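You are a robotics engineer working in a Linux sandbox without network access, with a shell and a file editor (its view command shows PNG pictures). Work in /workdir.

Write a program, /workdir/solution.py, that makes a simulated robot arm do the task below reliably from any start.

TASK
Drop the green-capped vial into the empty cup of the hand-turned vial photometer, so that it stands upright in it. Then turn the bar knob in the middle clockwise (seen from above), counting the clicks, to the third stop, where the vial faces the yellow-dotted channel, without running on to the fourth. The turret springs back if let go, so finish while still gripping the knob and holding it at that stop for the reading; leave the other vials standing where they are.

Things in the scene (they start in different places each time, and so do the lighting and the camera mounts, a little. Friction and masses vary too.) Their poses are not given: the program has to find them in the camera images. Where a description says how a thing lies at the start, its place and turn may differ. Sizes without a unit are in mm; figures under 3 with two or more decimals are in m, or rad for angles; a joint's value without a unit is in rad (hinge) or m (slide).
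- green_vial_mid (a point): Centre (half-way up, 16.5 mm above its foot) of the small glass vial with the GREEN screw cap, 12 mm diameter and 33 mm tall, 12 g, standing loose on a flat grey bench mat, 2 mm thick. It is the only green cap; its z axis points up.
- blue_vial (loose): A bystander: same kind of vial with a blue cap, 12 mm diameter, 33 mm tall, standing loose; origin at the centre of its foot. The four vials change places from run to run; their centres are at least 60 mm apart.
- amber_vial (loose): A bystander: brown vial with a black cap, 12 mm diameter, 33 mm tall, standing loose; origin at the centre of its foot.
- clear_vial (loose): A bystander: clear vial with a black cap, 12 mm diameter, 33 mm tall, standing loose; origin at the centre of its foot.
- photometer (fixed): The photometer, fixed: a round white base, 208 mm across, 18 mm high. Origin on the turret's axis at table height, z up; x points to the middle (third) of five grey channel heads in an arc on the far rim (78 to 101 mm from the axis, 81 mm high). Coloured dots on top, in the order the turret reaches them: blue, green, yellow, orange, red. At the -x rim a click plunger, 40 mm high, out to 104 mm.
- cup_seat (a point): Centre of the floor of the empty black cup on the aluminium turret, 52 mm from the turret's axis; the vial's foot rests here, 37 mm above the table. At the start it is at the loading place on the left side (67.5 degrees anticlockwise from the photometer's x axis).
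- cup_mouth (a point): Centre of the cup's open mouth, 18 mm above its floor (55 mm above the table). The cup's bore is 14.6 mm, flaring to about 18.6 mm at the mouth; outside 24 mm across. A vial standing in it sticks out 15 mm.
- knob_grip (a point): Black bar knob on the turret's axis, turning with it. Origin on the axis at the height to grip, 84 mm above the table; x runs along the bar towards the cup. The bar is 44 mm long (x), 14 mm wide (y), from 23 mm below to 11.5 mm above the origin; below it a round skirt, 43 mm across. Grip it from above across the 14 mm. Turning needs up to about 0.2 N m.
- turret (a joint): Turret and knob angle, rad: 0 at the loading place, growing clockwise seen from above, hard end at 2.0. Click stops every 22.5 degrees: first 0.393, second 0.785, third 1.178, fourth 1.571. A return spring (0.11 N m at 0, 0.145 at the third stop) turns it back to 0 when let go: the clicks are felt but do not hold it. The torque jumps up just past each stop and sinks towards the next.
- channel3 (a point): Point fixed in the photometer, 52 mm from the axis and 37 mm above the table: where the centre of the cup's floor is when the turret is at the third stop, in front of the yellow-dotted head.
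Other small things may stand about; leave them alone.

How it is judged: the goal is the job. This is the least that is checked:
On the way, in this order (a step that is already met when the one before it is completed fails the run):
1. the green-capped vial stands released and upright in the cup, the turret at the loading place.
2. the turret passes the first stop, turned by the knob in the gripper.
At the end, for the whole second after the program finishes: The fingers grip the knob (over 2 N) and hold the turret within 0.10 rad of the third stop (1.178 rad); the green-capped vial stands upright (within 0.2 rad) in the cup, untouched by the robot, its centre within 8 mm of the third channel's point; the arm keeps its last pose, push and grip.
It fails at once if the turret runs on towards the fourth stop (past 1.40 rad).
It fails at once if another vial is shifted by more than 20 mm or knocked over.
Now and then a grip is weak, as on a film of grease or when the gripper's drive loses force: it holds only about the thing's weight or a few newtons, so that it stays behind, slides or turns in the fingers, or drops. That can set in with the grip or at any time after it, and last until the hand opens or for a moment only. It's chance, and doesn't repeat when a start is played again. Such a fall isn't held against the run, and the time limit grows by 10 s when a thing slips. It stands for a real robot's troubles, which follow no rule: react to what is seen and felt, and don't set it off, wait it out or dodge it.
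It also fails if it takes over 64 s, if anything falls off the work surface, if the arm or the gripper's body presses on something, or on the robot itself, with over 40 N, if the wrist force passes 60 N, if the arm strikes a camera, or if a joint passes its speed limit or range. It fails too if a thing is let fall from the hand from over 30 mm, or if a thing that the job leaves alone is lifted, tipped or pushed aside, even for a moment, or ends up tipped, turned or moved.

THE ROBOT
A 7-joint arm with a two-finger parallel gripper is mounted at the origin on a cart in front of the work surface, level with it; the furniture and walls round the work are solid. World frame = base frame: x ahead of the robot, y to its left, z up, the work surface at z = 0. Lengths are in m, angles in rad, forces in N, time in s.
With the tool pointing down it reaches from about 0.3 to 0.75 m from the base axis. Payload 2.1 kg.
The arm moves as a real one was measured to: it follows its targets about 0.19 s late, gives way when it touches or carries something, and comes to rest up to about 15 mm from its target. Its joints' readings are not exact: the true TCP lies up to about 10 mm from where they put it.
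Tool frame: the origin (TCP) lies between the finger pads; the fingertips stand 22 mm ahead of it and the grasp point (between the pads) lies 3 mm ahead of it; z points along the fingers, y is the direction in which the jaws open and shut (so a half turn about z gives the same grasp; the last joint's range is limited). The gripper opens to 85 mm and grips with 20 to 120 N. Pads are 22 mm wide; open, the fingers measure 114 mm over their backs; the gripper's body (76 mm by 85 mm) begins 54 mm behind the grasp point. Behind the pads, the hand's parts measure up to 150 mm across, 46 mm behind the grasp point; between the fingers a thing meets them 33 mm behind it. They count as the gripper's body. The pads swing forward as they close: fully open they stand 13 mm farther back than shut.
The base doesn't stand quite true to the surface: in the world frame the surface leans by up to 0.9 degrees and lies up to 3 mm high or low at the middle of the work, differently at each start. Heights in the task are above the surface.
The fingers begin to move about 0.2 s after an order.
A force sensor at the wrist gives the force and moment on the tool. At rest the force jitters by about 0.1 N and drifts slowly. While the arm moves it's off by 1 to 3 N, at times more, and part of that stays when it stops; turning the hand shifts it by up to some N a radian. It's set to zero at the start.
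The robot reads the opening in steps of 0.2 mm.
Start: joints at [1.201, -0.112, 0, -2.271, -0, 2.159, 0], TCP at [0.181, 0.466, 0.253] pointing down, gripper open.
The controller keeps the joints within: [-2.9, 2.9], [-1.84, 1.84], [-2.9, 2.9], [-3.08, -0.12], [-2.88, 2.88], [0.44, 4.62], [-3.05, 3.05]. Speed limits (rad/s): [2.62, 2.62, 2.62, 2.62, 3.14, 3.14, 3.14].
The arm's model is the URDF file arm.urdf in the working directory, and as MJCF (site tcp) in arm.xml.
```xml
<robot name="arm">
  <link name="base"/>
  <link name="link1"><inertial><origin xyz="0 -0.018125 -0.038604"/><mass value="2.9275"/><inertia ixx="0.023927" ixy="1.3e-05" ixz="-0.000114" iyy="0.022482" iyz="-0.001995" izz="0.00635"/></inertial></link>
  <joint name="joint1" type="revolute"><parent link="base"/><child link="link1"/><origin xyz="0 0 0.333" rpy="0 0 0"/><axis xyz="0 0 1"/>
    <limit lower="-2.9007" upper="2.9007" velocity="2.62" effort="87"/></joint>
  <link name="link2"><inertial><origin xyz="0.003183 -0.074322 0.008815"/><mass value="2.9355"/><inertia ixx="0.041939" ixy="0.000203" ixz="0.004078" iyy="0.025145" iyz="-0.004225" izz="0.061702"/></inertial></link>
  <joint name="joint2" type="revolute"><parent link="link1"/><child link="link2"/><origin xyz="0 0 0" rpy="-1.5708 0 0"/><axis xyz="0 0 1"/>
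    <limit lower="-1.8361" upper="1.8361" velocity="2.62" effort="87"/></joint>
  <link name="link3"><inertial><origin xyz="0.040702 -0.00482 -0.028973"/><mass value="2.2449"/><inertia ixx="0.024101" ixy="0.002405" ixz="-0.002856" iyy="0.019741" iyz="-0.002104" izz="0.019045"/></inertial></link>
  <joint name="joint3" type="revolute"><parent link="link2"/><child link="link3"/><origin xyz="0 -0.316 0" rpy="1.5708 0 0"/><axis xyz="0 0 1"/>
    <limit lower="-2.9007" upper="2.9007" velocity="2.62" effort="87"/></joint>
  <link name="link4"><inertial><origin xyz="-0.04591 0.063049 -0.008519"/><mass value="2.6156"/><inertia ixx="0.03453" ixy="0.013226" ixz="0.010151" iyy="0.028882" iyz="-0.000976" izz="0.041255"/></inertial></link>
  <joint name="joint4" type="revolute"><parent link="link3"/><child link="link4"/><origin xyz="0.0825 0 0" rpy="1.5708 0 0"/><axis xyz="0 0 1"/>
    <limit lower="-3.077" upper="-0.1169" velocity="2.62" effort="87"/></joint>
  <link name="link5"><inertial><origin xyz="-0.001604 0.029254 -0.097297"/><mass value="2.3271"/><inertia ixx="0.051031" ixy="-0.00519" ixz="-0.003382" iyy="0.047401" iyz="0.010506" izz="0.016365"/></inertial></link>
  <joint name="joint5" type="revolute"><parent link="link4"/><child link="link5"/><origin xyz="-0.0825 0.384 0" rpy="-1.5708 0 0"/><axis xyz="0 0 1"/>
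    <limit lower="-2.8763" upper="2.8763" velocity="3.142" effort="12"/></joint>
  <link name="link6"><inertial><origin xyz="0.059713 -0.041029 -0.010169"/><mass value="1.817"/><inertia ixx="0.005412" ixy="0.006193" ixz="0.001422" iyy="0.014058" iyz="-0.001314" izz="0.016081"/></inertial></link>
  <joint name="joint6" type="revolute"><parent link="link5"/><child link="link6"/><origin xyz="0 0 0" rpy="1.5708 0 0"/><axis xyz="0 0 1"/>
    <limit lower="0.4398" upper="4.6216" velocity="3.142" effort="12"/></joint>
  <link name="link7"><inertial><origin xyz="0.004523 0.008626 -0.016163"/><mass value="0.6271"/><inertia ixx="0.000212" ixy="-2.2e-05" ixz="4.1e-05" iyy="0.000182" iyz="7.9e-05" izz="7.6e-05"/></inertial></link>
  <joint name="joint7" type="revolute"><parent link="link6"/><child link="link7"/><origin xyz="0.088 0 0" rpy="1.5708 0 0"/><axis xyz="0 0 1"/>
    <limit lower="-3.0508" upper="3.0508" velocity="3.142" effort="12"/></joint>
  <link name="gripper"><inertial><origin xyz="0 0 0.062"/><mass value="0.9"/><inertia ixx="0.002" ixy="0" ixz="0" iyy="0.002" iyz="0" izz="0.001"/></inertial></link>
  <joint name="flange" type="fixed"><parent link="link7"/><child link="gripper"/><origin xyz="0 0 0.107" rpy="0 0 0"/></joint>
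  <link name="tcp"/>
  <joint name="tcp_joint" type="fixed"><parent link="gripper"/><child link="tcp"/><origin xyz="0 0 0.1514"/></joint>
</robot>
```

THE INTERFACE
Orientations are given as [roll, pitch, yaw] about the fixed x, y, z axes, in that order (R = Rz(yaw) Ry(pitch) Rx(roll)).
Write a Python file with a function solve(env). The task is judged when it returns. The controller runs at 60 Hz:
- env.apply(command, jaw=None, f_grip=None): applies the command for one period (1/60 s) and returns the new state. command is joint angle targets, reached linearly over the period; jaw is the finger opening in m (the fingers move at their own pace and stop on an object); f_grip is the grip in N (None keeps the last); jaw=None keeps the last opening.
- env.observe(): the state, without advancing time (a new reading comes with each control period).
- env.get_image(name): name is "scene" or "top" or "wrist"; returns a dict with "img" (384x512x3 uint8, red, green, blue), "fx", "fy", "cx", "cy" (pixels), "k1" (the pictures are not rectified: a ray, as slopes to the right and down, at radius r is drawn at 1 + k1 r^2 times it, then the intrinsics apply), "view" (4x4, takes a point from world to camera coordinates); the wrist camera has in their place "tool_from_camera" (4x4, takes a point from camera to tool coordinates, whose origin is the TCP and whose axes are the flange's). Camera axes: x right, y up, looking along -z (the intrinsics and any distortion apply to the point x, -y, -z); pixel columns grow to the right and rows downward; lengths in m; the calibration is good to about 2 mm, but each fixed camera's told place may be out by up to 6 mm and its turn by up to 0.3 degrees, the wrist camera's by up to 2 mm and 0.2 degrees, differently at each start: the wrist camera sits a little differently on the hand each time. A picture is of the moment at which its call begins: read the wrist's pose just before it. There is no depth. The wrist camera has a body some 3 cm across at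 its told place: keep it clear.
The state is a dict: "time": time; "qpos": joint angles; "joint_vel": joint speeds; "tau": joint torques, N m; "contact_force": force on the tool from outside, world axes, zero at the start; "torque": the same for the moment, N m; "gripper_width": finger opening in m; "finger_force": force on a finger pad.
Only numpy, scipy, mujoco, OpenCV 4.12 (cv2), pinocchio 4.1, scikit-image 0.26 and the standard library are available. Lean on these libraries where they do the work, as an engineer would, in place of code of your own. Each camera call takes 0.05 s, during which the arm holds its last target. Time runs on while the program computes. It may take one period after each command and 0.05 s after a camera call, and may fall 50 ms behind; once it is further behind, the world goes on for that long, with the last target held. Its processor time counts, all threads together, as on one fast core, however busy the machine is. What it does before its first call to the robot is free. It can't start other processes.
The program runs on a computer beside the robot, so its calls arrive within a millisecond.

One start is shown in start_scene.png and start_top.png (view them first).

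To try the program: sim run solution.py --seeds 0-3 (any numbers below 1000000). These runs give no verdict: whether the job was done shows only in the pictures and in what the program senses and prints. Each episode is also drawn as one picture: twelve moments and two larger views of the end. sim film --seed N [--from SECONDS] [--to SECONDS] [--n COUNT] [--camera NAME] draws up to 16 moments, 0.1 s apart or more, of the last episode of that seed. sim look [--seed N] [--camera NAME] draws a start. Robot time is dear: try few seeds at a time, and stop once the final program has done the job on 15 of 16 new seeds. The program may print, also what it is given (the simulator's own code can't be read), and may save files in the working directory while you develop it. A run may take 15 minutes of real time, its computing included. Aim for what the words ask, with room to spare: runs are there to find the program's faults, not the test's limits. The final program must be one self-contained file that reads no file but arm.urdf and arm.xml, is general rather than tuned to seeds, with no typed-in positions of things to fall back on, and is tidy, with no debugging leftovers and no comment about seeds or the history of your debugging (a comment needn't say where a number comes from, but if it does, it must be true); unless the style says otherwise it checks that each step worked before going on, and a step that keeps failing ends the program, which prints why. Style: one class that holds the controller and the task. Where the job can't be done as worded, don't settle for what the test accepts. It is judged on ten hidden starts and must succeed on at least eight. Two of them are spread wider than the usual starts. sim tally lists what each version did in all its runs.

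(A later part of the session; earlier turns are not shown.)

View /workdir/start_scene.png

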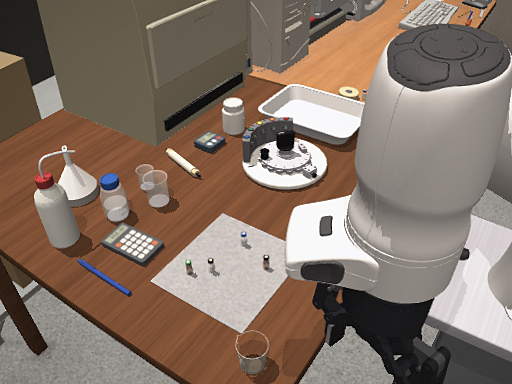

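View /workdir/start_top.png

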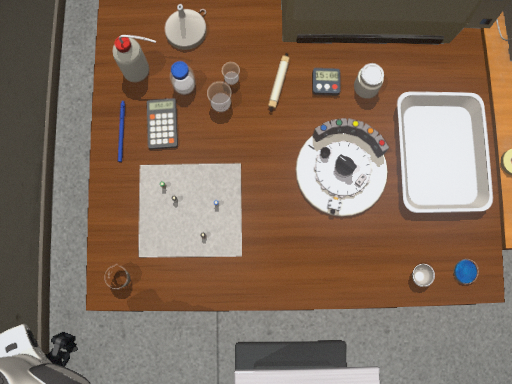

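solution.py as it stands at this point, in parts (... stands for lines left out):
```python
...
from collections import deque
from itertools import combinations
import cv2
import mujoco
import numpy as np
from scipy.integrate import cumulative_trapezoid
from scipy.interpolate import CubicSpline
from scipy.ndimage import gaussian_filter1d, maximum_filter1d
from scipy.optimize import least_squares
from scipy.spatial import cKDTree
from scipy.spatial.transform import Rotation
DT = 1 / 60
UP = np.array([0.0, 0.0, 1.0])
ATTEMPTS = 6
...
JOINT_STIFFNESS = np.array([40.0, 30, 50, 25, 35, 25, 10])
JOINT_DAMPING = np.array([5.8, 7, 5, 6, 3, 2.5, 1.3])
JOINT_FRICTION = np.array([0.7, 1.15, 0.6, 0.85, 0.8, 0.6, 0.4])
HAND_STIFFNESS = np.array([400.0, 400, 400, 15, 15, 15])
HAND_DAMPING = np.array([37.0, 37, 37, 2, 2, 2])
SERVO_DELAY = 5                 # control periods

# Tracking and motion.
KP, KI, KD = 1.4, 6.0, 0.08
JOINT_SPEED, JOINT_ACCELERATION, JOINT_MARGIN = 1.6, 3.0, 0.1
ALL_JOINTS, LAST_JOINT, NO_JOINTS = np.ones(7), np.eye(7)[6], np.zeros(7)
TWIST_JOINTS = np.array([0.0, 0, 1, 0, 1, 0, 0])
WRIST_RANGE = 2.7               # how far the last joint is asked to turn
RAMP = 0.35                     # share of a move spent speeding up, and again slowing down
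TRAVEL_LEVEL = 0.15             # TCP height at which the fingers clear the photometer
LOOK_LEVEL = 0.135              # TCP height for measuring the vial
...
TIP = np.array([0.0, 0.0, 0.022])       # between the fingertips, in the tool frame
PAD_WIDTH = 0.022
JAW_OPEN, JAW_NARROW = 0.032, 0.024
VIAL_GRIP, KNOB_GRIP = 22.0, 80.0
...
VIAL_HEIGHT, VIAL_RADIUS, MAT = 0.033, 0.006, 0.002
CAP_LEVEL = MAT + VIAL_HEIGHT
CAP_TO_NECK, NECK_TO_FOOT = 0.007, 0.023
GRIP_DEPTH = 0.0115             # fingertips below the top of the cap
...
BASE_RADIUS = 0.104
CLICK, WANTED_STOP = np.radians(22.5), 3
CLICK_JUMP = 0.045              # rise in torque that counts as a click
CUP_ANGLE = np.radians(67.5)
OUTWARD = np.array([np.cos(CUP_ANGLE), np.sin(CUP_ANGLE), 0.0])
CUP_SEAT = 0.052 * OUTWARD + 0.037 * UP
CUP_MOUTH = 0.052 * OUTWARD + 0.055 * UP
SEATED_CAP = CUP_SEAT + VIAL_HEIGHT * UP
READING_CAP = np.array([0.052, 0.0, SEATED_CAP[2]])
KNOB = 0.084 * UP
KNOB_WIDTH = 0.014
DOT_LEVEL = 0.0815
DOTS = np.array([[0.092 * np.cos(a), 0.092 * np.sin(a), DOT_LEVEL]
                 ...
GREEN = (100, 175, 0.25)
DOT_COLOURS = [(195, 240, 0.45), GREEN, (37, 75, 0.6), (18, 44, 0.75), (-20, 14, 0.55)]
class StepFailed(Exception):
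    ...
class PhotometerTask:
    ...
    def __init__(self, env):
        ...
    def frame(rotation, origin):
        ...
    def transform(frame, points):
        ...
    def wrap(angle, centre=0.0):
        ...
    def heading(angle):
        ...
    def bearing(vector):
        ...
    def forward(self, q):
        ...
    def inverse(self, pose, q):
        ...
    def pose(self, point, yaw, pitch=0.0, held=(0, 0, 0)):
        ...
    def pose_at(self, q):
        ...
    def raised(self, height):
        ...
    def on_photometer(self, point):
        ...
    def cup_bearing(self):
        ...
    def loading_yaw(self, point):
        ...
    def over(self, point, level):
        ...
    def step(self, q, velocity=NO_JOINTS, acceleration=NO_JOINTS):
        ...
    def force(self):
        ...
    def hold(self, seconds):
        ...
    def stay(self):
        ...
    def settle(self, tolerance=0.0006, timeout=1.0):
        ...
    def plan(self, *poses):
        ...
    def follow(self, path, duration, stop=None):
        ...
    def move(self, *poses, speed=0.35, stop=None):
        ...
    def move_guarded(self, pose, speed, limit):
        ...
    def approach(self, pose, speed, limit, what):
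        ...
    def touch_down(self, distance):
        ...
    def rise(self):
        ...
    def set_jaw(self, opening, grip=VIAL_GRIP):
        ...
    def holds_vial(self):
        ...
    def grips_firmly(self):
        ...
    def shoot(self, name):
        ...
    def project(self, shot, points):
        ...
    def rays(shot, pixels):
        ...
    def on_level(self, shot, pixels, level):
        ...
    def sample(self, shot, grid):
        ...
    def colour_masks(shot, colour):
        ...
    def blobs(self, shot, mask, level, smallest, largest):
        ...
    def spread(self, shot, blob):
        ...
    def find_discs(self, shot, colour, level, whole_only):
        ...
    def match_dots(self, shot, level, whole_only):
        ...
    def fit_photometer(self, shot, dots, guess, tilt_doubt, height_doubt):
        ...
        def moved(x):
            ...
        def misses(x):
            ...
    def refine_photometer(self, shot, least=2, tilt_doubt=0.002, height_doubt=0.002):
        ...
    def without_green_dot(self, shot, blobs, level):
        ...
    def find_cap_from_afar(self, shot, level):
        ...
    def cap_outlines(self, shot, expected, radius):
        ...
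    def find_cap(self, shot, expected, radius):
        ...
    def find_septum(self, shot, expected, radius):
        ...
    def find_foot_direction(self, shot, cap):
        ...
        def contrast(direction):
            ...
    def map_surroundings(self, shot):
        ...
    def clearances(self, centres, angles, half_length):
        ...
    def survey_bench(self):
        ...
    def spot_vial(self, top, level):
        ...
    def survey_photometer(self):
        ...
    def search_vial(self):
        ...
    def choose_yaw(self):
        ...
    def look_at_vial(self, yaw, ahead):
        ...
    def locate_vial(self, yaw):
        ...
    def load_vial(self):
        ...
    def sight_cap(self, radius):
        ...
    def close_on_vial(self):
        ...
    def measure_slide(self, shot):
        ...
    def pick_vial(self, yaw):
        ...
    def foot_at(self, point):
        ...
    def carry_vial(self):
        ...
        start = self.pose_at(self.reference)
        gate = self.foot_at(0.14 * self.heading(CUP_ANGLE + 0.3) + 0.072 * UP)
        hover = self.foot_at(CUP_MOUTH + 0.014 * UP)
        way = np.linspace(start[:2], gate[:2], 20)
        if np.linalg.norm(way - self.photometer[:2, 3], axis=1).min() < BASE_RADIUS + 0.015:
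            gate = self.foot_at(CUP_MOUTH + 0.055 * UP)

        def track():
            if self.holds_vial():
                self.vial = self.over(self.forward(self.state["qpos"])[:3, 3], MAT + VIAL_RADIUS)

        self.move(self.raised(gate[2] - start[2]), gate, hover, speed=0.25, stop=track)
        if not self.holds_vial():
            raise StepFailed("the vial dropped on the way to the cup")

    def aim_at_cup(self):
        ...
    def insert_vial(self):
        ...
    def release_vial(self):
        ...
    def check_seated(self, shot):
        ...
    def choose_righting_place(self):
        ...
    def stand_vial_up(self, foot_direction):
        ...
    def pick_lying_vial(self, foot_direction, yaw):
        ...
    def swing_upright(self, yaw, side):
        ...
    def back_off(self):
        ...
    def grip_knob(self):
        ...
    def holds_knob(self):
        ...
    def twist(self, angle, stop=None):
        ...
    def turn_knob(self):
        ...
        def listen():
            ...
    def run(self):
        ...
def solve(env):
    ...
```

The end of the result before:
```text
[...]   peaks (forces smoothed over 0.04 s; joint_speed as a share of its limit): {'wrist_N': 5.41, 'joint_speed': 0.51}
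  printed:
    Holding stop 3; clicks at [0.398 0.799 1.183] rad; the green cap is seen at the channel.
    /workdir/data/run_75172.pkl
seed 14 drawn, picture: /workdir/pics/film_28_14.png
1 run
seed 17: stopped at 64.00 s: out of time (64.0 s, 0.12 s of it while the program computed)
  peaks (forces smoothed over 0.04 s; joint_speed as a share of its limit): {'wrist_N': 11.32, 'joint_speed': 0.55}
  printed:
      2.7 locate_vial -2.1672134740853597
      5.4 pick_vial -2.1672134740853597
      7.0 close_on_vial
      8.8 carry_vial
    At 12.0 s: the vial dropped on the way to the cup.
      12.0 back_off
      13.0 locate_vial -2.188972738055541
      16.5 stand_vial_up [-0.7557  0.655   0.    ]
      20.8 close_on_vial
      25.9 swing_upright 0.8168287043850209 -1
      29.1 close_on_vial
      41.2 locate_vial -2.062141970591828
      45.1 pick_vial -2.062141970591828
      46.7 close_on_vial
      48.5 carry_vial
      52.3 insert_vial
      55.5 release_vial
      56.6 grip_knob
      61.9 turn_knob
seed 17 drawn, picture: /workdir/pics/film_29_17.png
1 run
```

```bash
cd /workdir; python3 - <<'E'
s=open('solution.py').read()
s=s.replace("= 1.6, 3.0, 0.1","= 1.6, 4.5, 0.1")
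s=s.replace('''        def track():
''','''        def track():
            """Keep note of where the vial would lie if it dropped now."""
''')
open('solution.py','w').write(s)
E
sim run solution.py --seeds 100-105
```

```text
seed 100: ran (24.62 s, 0.07 s of it while the program computed)
  peaks (forces smoothed over 0.04 s; joint_speed as a share of its limit): {'wrist_N': 5.5, 'joint_speed': 0.51}
  printed:
    Holding stop 3; clicks at [0.399 0.799 1.183] rad; the green cap is seen at the channel.
seed 101: ran (24.38 s, 0.07 s of it while the program computed)
  peaks (forces smoothed over 0.04 s; joint_speed as a share of its limit): {'wrist_N': 3.7, 'joint_speed': 0.51}
  printed:
    Holding stop 3; clicks at [0.408 0.808 1.188] rad; the green cap is seen at the channel.
seed 102: ran (24.09 s, 0.06 s of it while the program computed)
  peaks (forces smoothed over 0.04 s; joint_speed as a share of its limit): {'wrist_N': 4.88, 'joint_speed': 0.51}
  printed:
    Holding stop 3; clicks at [0.408 0.808 1.188] rad; the green cap is seen at the channel.
seed 103: ran (24.2 s, 0.05 s of it while the program computed)
  peaks (forces smoothed over 0.04 s; joint_speed as a share of its limit): {'wrist_N': 5.87, 'joint_speed': 0.52}
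  printed:
    Holding stop 3; clicks at [0.398 0.798 1.183] rad; the green cap is seen at the channel.
seed 104: ran (26.2 s, 0.07 s of it while the program computed)
  peaks (forces smoothed over 0.04 s; joint_speed as a share of its limit): {'wrist_N': 3.48, 'joint_speed': 0.51}
  printed:
    Holding stop 3; clicks at [0.399 0.799 1.183] rad; the green cap is seen at the channel.
seed 105: ran (24.66 s, 0.06 s of it while the program computed)
  peaks (forces smoothed over 0.04 s; joint_speed as a share of its limit): {'wrist_N': 6.94, 'joint_speed': 0.51}
  printed:
    Holding stop 3; clicks at [0.418 0.808 1.188] rad; the green cap is seen at the channel.
seed 100 drawn, picture: /workdir/pics/film_35_100.png
seed 101 drawn, picture: /workdir/pics/film_35_101.png
seed 102 drawn, picture: /workdir/pics/film_35_102.png
seed 103 drawn, picture: /workdir/pics/film_35_103.png
seed 104 drawn, picture: /workdir/pics/film_35_104.png
seed 105 drawn, picture: /workdir/pics/film_35_105.png
6 run
```

```bash
cd /workdir; cat > dev/ends.py <<'E'
import sys,glob,cv2,numpy as np
ims=[]
for s in sys.argv[1:]:
    im=cv2.imread(sorted(glob.glob('pics/film_*_%s.png'%s))[-1]);a=np.hstack([im[:225,:300],im[450:675,900:]]);b=cv2.resize(im[675:],(600,225),interpolation=cv2.INTER_AREA)
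    a=np.hstack([cv2.resize(im[60:210,90:260],(300,265)),cv2.resize(im[510:660,990:1160],(300,265))])
    t=np.vstack([a,b]);cv2.putText(t,s,(5,20),0,.7,(0,255,255),2);ims.append(t)
while len(ims)%3:ims.append(ims[0]*0)
cv2.imwrite('dev/o.png',np.vstack([np.hstack(ims[i:i+3]) for i in range(0,len(ims),3)]))
E
python3 dev/ends.py 100 101 102 103 104 105
```

View /workdir/dev/o.png

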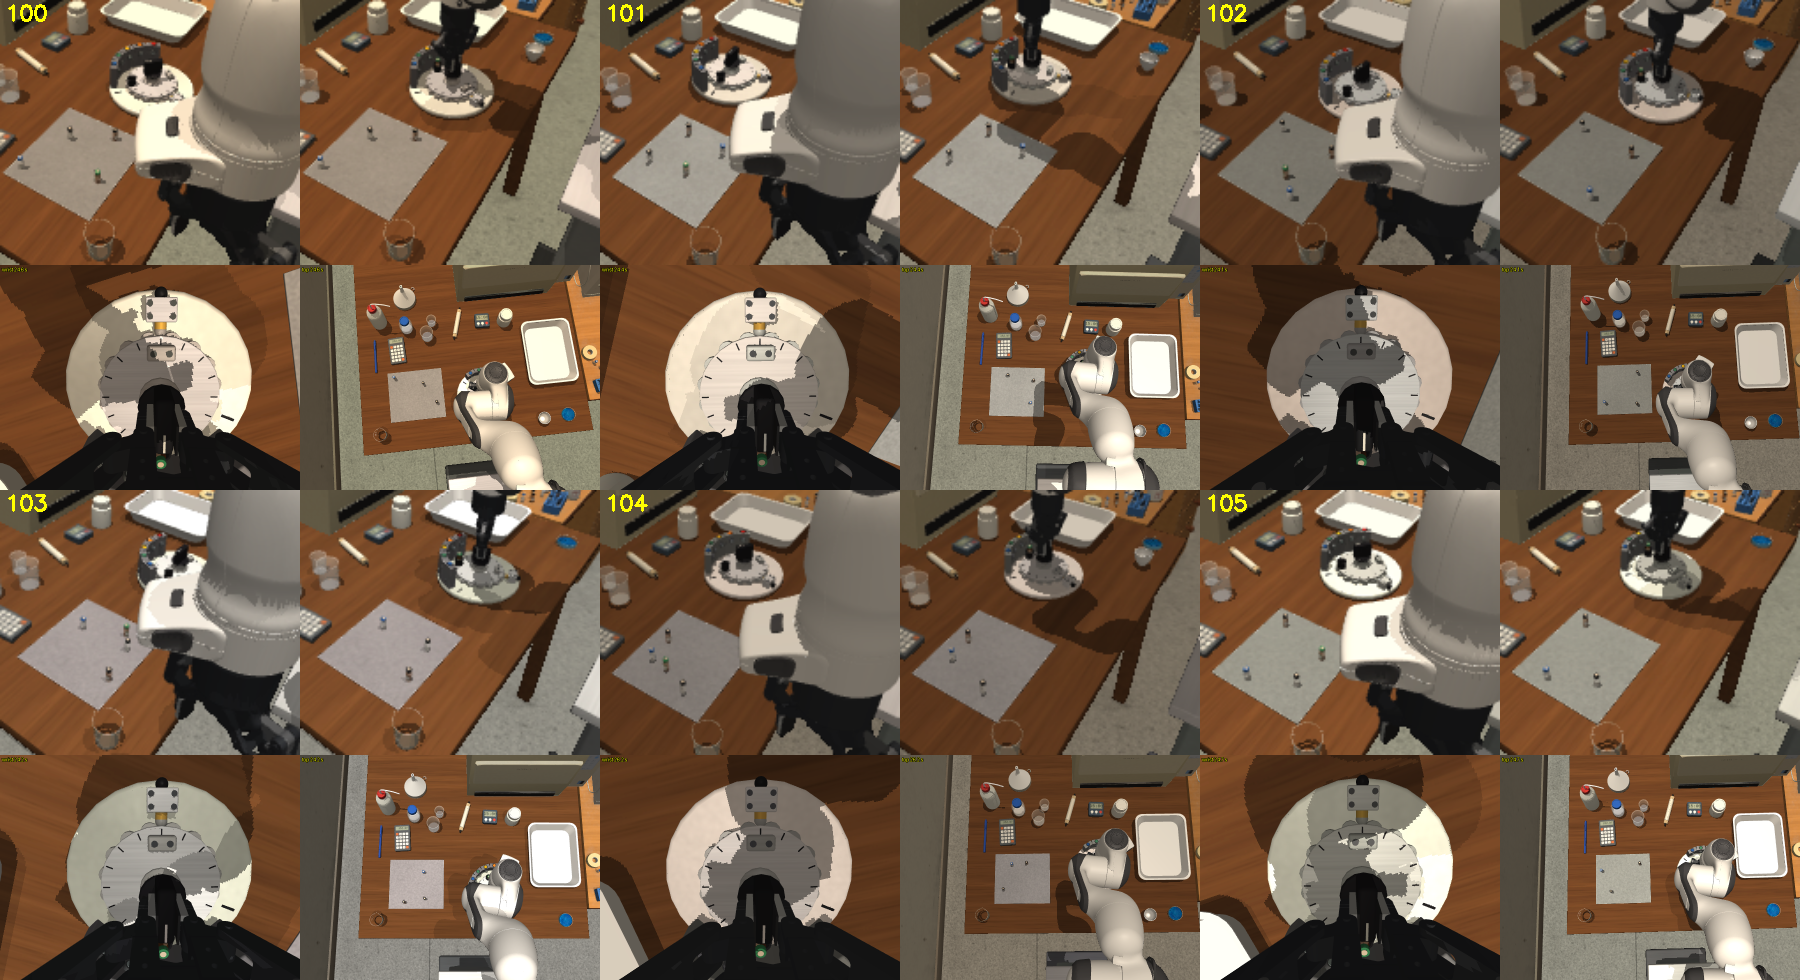

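```bash
cd /workdir; sim run solution.py --seeds 106-110 | grep -v drawn; sim run solution.py --seeds 111-115 | grep -v drawn; python3 dev/ends.py $(seq 106 115)
```

View /workdir/dev/o.png

```text
seed 106: ran (24.76 s, 0.06 s of it while the program computed)
  peaks (forces smoothed over 0.04 s; joint_speed as a share of its limit): {'wrist_N': 3.66, 'joint_speed': 0.51}
  printed:
    Holding stop 3; clicks at [0.399 0.788 1.183] rad; the green cap is seen at the channel.
seed 107: ran (24.14 s, 0.06 s of it while the program computed)
  peaks (forces smoothed over 0.04 s; joint_speed as a share of its limit): {'wrist_N': 6.45, 'joint_speed': 0.51}
  printed:
    Holding stop 3; clicks at [0.408 0.808 1.188] rad; the green cap is seen at the channel.
seed 108: ran (24.75 s, 0.07 s of it while the program computed)
  peaks (forces smoothed over 0.04 s; joint_speed as a share of its limit): {'wrist_N': 5.48, 'joint_speed': 0.51}
  printed:
    Holding stop 3; clicks at [0.399 0.798 1.183] rad; the green cap is seen at the channel.
seed 109: ran (34.13 s, 0.06 s of it while the program computed)
  peaks (forces smoothed over 0.04 s; joint_speed as a share of its limit): {'wrist_N': 4.41, 'joint_speed': 0.51}
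  printed:
    At 8.0 s: the vial slipped as it was lifted.
    Holding stop 3; clicks at [0.398 0.798 1.183] rad; the green cap is seen at the channel.
seed 110: ran (24.43 s, 0.05 s of it while the program computed)
  peaks (forces smoothed over 0.04 s; joint_speed as a share of its limit): {'wrist_N': 5.38, 'joint_speed': 0.51}
  printed:
    Holding stop 3; clicks at [0.399 0.799 1.183] rad; the green cap is seen at the channel.
5 run
seed 111: ran (25.84 s, 0.06 s of it while the program computed)
  peaks (forces smoothed over 0.04 s; joint_speed as a share of its limit): {'wrist_N': 6.39, 'joint_speed': 0.51}
  printed:
    Holding stop 3; clicks at [0.408 0.808 1.183] rad; the green cap is seen at the channel.
seed 112: ran (24.91 s, 0.06 s of it while the program computed)
  peaks (forces smoothed over 0.04 s; joint_speed as a share of its limit): {'wrist_N': 4.04, 'joint_speed': 0.51}
  printed:
    Holding stop 3; clicks at [0.408 0.808 1.188] rad; the green cap is seen at the channel.
seed 113: ran (24.81 s, 0.06 s of it while the program computed)
  peaks (forces smoothed over 0.04 s; joint_speed as a share of its limit): {'wrist_N': 5.59, 'joint_speed': 0.51}
  printed:
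    Holding stop 3; clicks at [0.399 0.799 1.183] rad; the green cap is seen at the channel.
seed 114: ran (25.05 s, 0.07 s of it while the program computed)
  peaks (forces smoothed over 0.04 s; joint_speed as a share of its limit): {'wrist_N': 10.58, 'joint_speed': 0.51}
  printed:
    Holding stop 3; clicks at [0.408 0.799 1.183] rad; the green cap is seen at the channel.
seed 115: ran (24.62 s, 0.06 s of it while the program computed)
  peaks (forces smoothed over 0.04 s; joint_speed as a share of its limit): {'wrist_N': 3.64, 'joint_speed': 0.51}
  printed:
    Holding stop 3; clicks at [0.399 0.799 1.183] rad; the green cap is seen at the channel.
5 run
```

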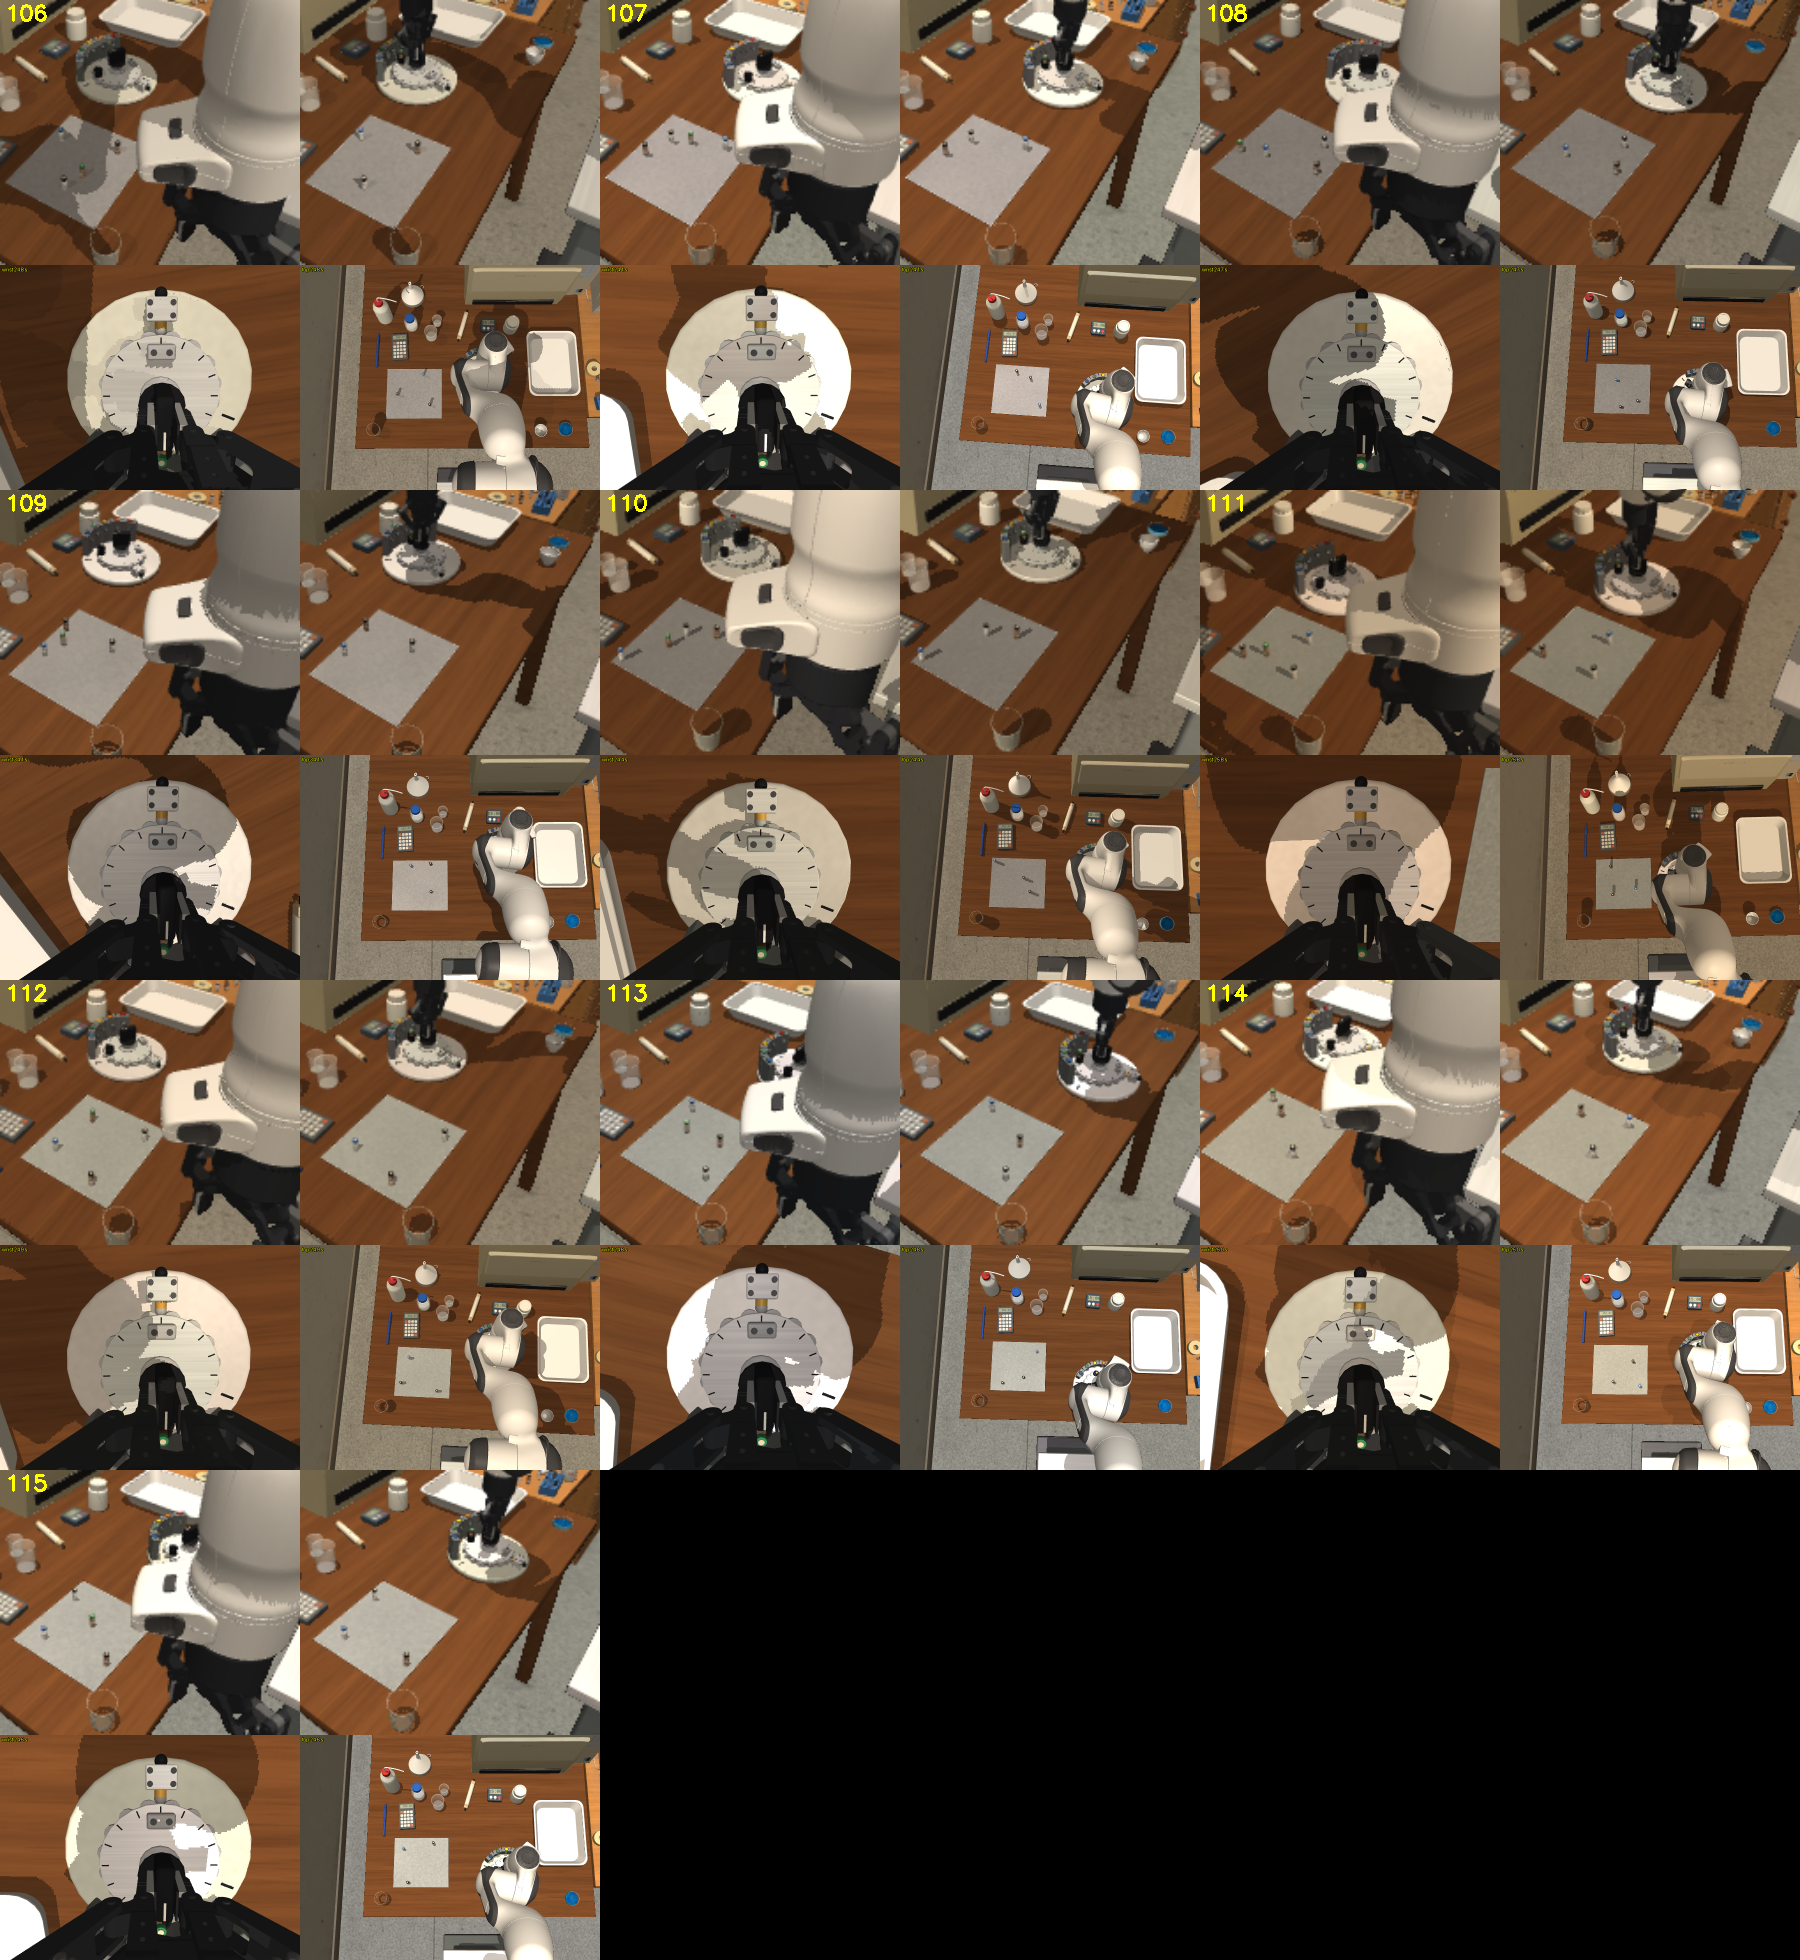

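```bash
cd /workdir; sim tally solution.py; grep -niE "seed|debug|open\(|pickle" solution.py; wc -l solution.py
```

```text
version 1, dev/p0.py: 6 runs, on seeds 0-5; peak wrist force 0 N, highest fall 0 mm, largest shift of a thing to be left alone 0 mm
version 2, dev/p1.py: 1 runs, on seeds 0; peak wrist force 2 N, highest fall 0 mm, largest shift of a thing to be left alone 0 mm
version 3, dev/rec.py: 11 runs, on seeds 0-6,14-16; peak wrist force 13 N, highest fall 0 mm, largest shift of a thing to be left alone 0 mm
version 4, dev/drop.py: 2 runs, on seeds 7-8; peak wrist force 2 N, highest fall 29 mm, largest shift of a thing to be left alone 0 mm
version 5, dev/fault.py: 1 runs, on seeds 10; peak wrist force 5 N, highest fall 16 mm, largest shift of a thing to be left alone 0 mm
version 6, dev/fault.py: 2 runs, on seeds 10-11; peak wrist force 20 N, highest fall 40 mm, largest shift of a thing to be left alone 1 mm
version 7, dev/fault.py: 3 runs, on seeds 11,13; peak wrist force 10 N, highest fall 54 mm, largest shift of a thing to be left alone 0 mm
version 8, dev/fault.py: 1 runs, on seeds 12; peak wrist force 7 N, highest fall 10 mm, largest shift of a thing to be left alone 0 mm
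version 9, dev/fault.py: 1 runs, on seeds 11; peak wrist force 18 N, highest fall 25 mm, largest shift of a thing to be left alone 1 mm
version 10, dev/fault.py: 1 runs, on seeds 17; peak wrist force 11 N, highest fall 46 mm, largest shift of a thing to be left alone 0 mm
version 11, solution.py as it stands: 16 runs, on seeds 100-115; peak wrist force 11 N, highest fall 0 mm, largest shift of a thing to be left alone 0 mm
872 solution.py
```

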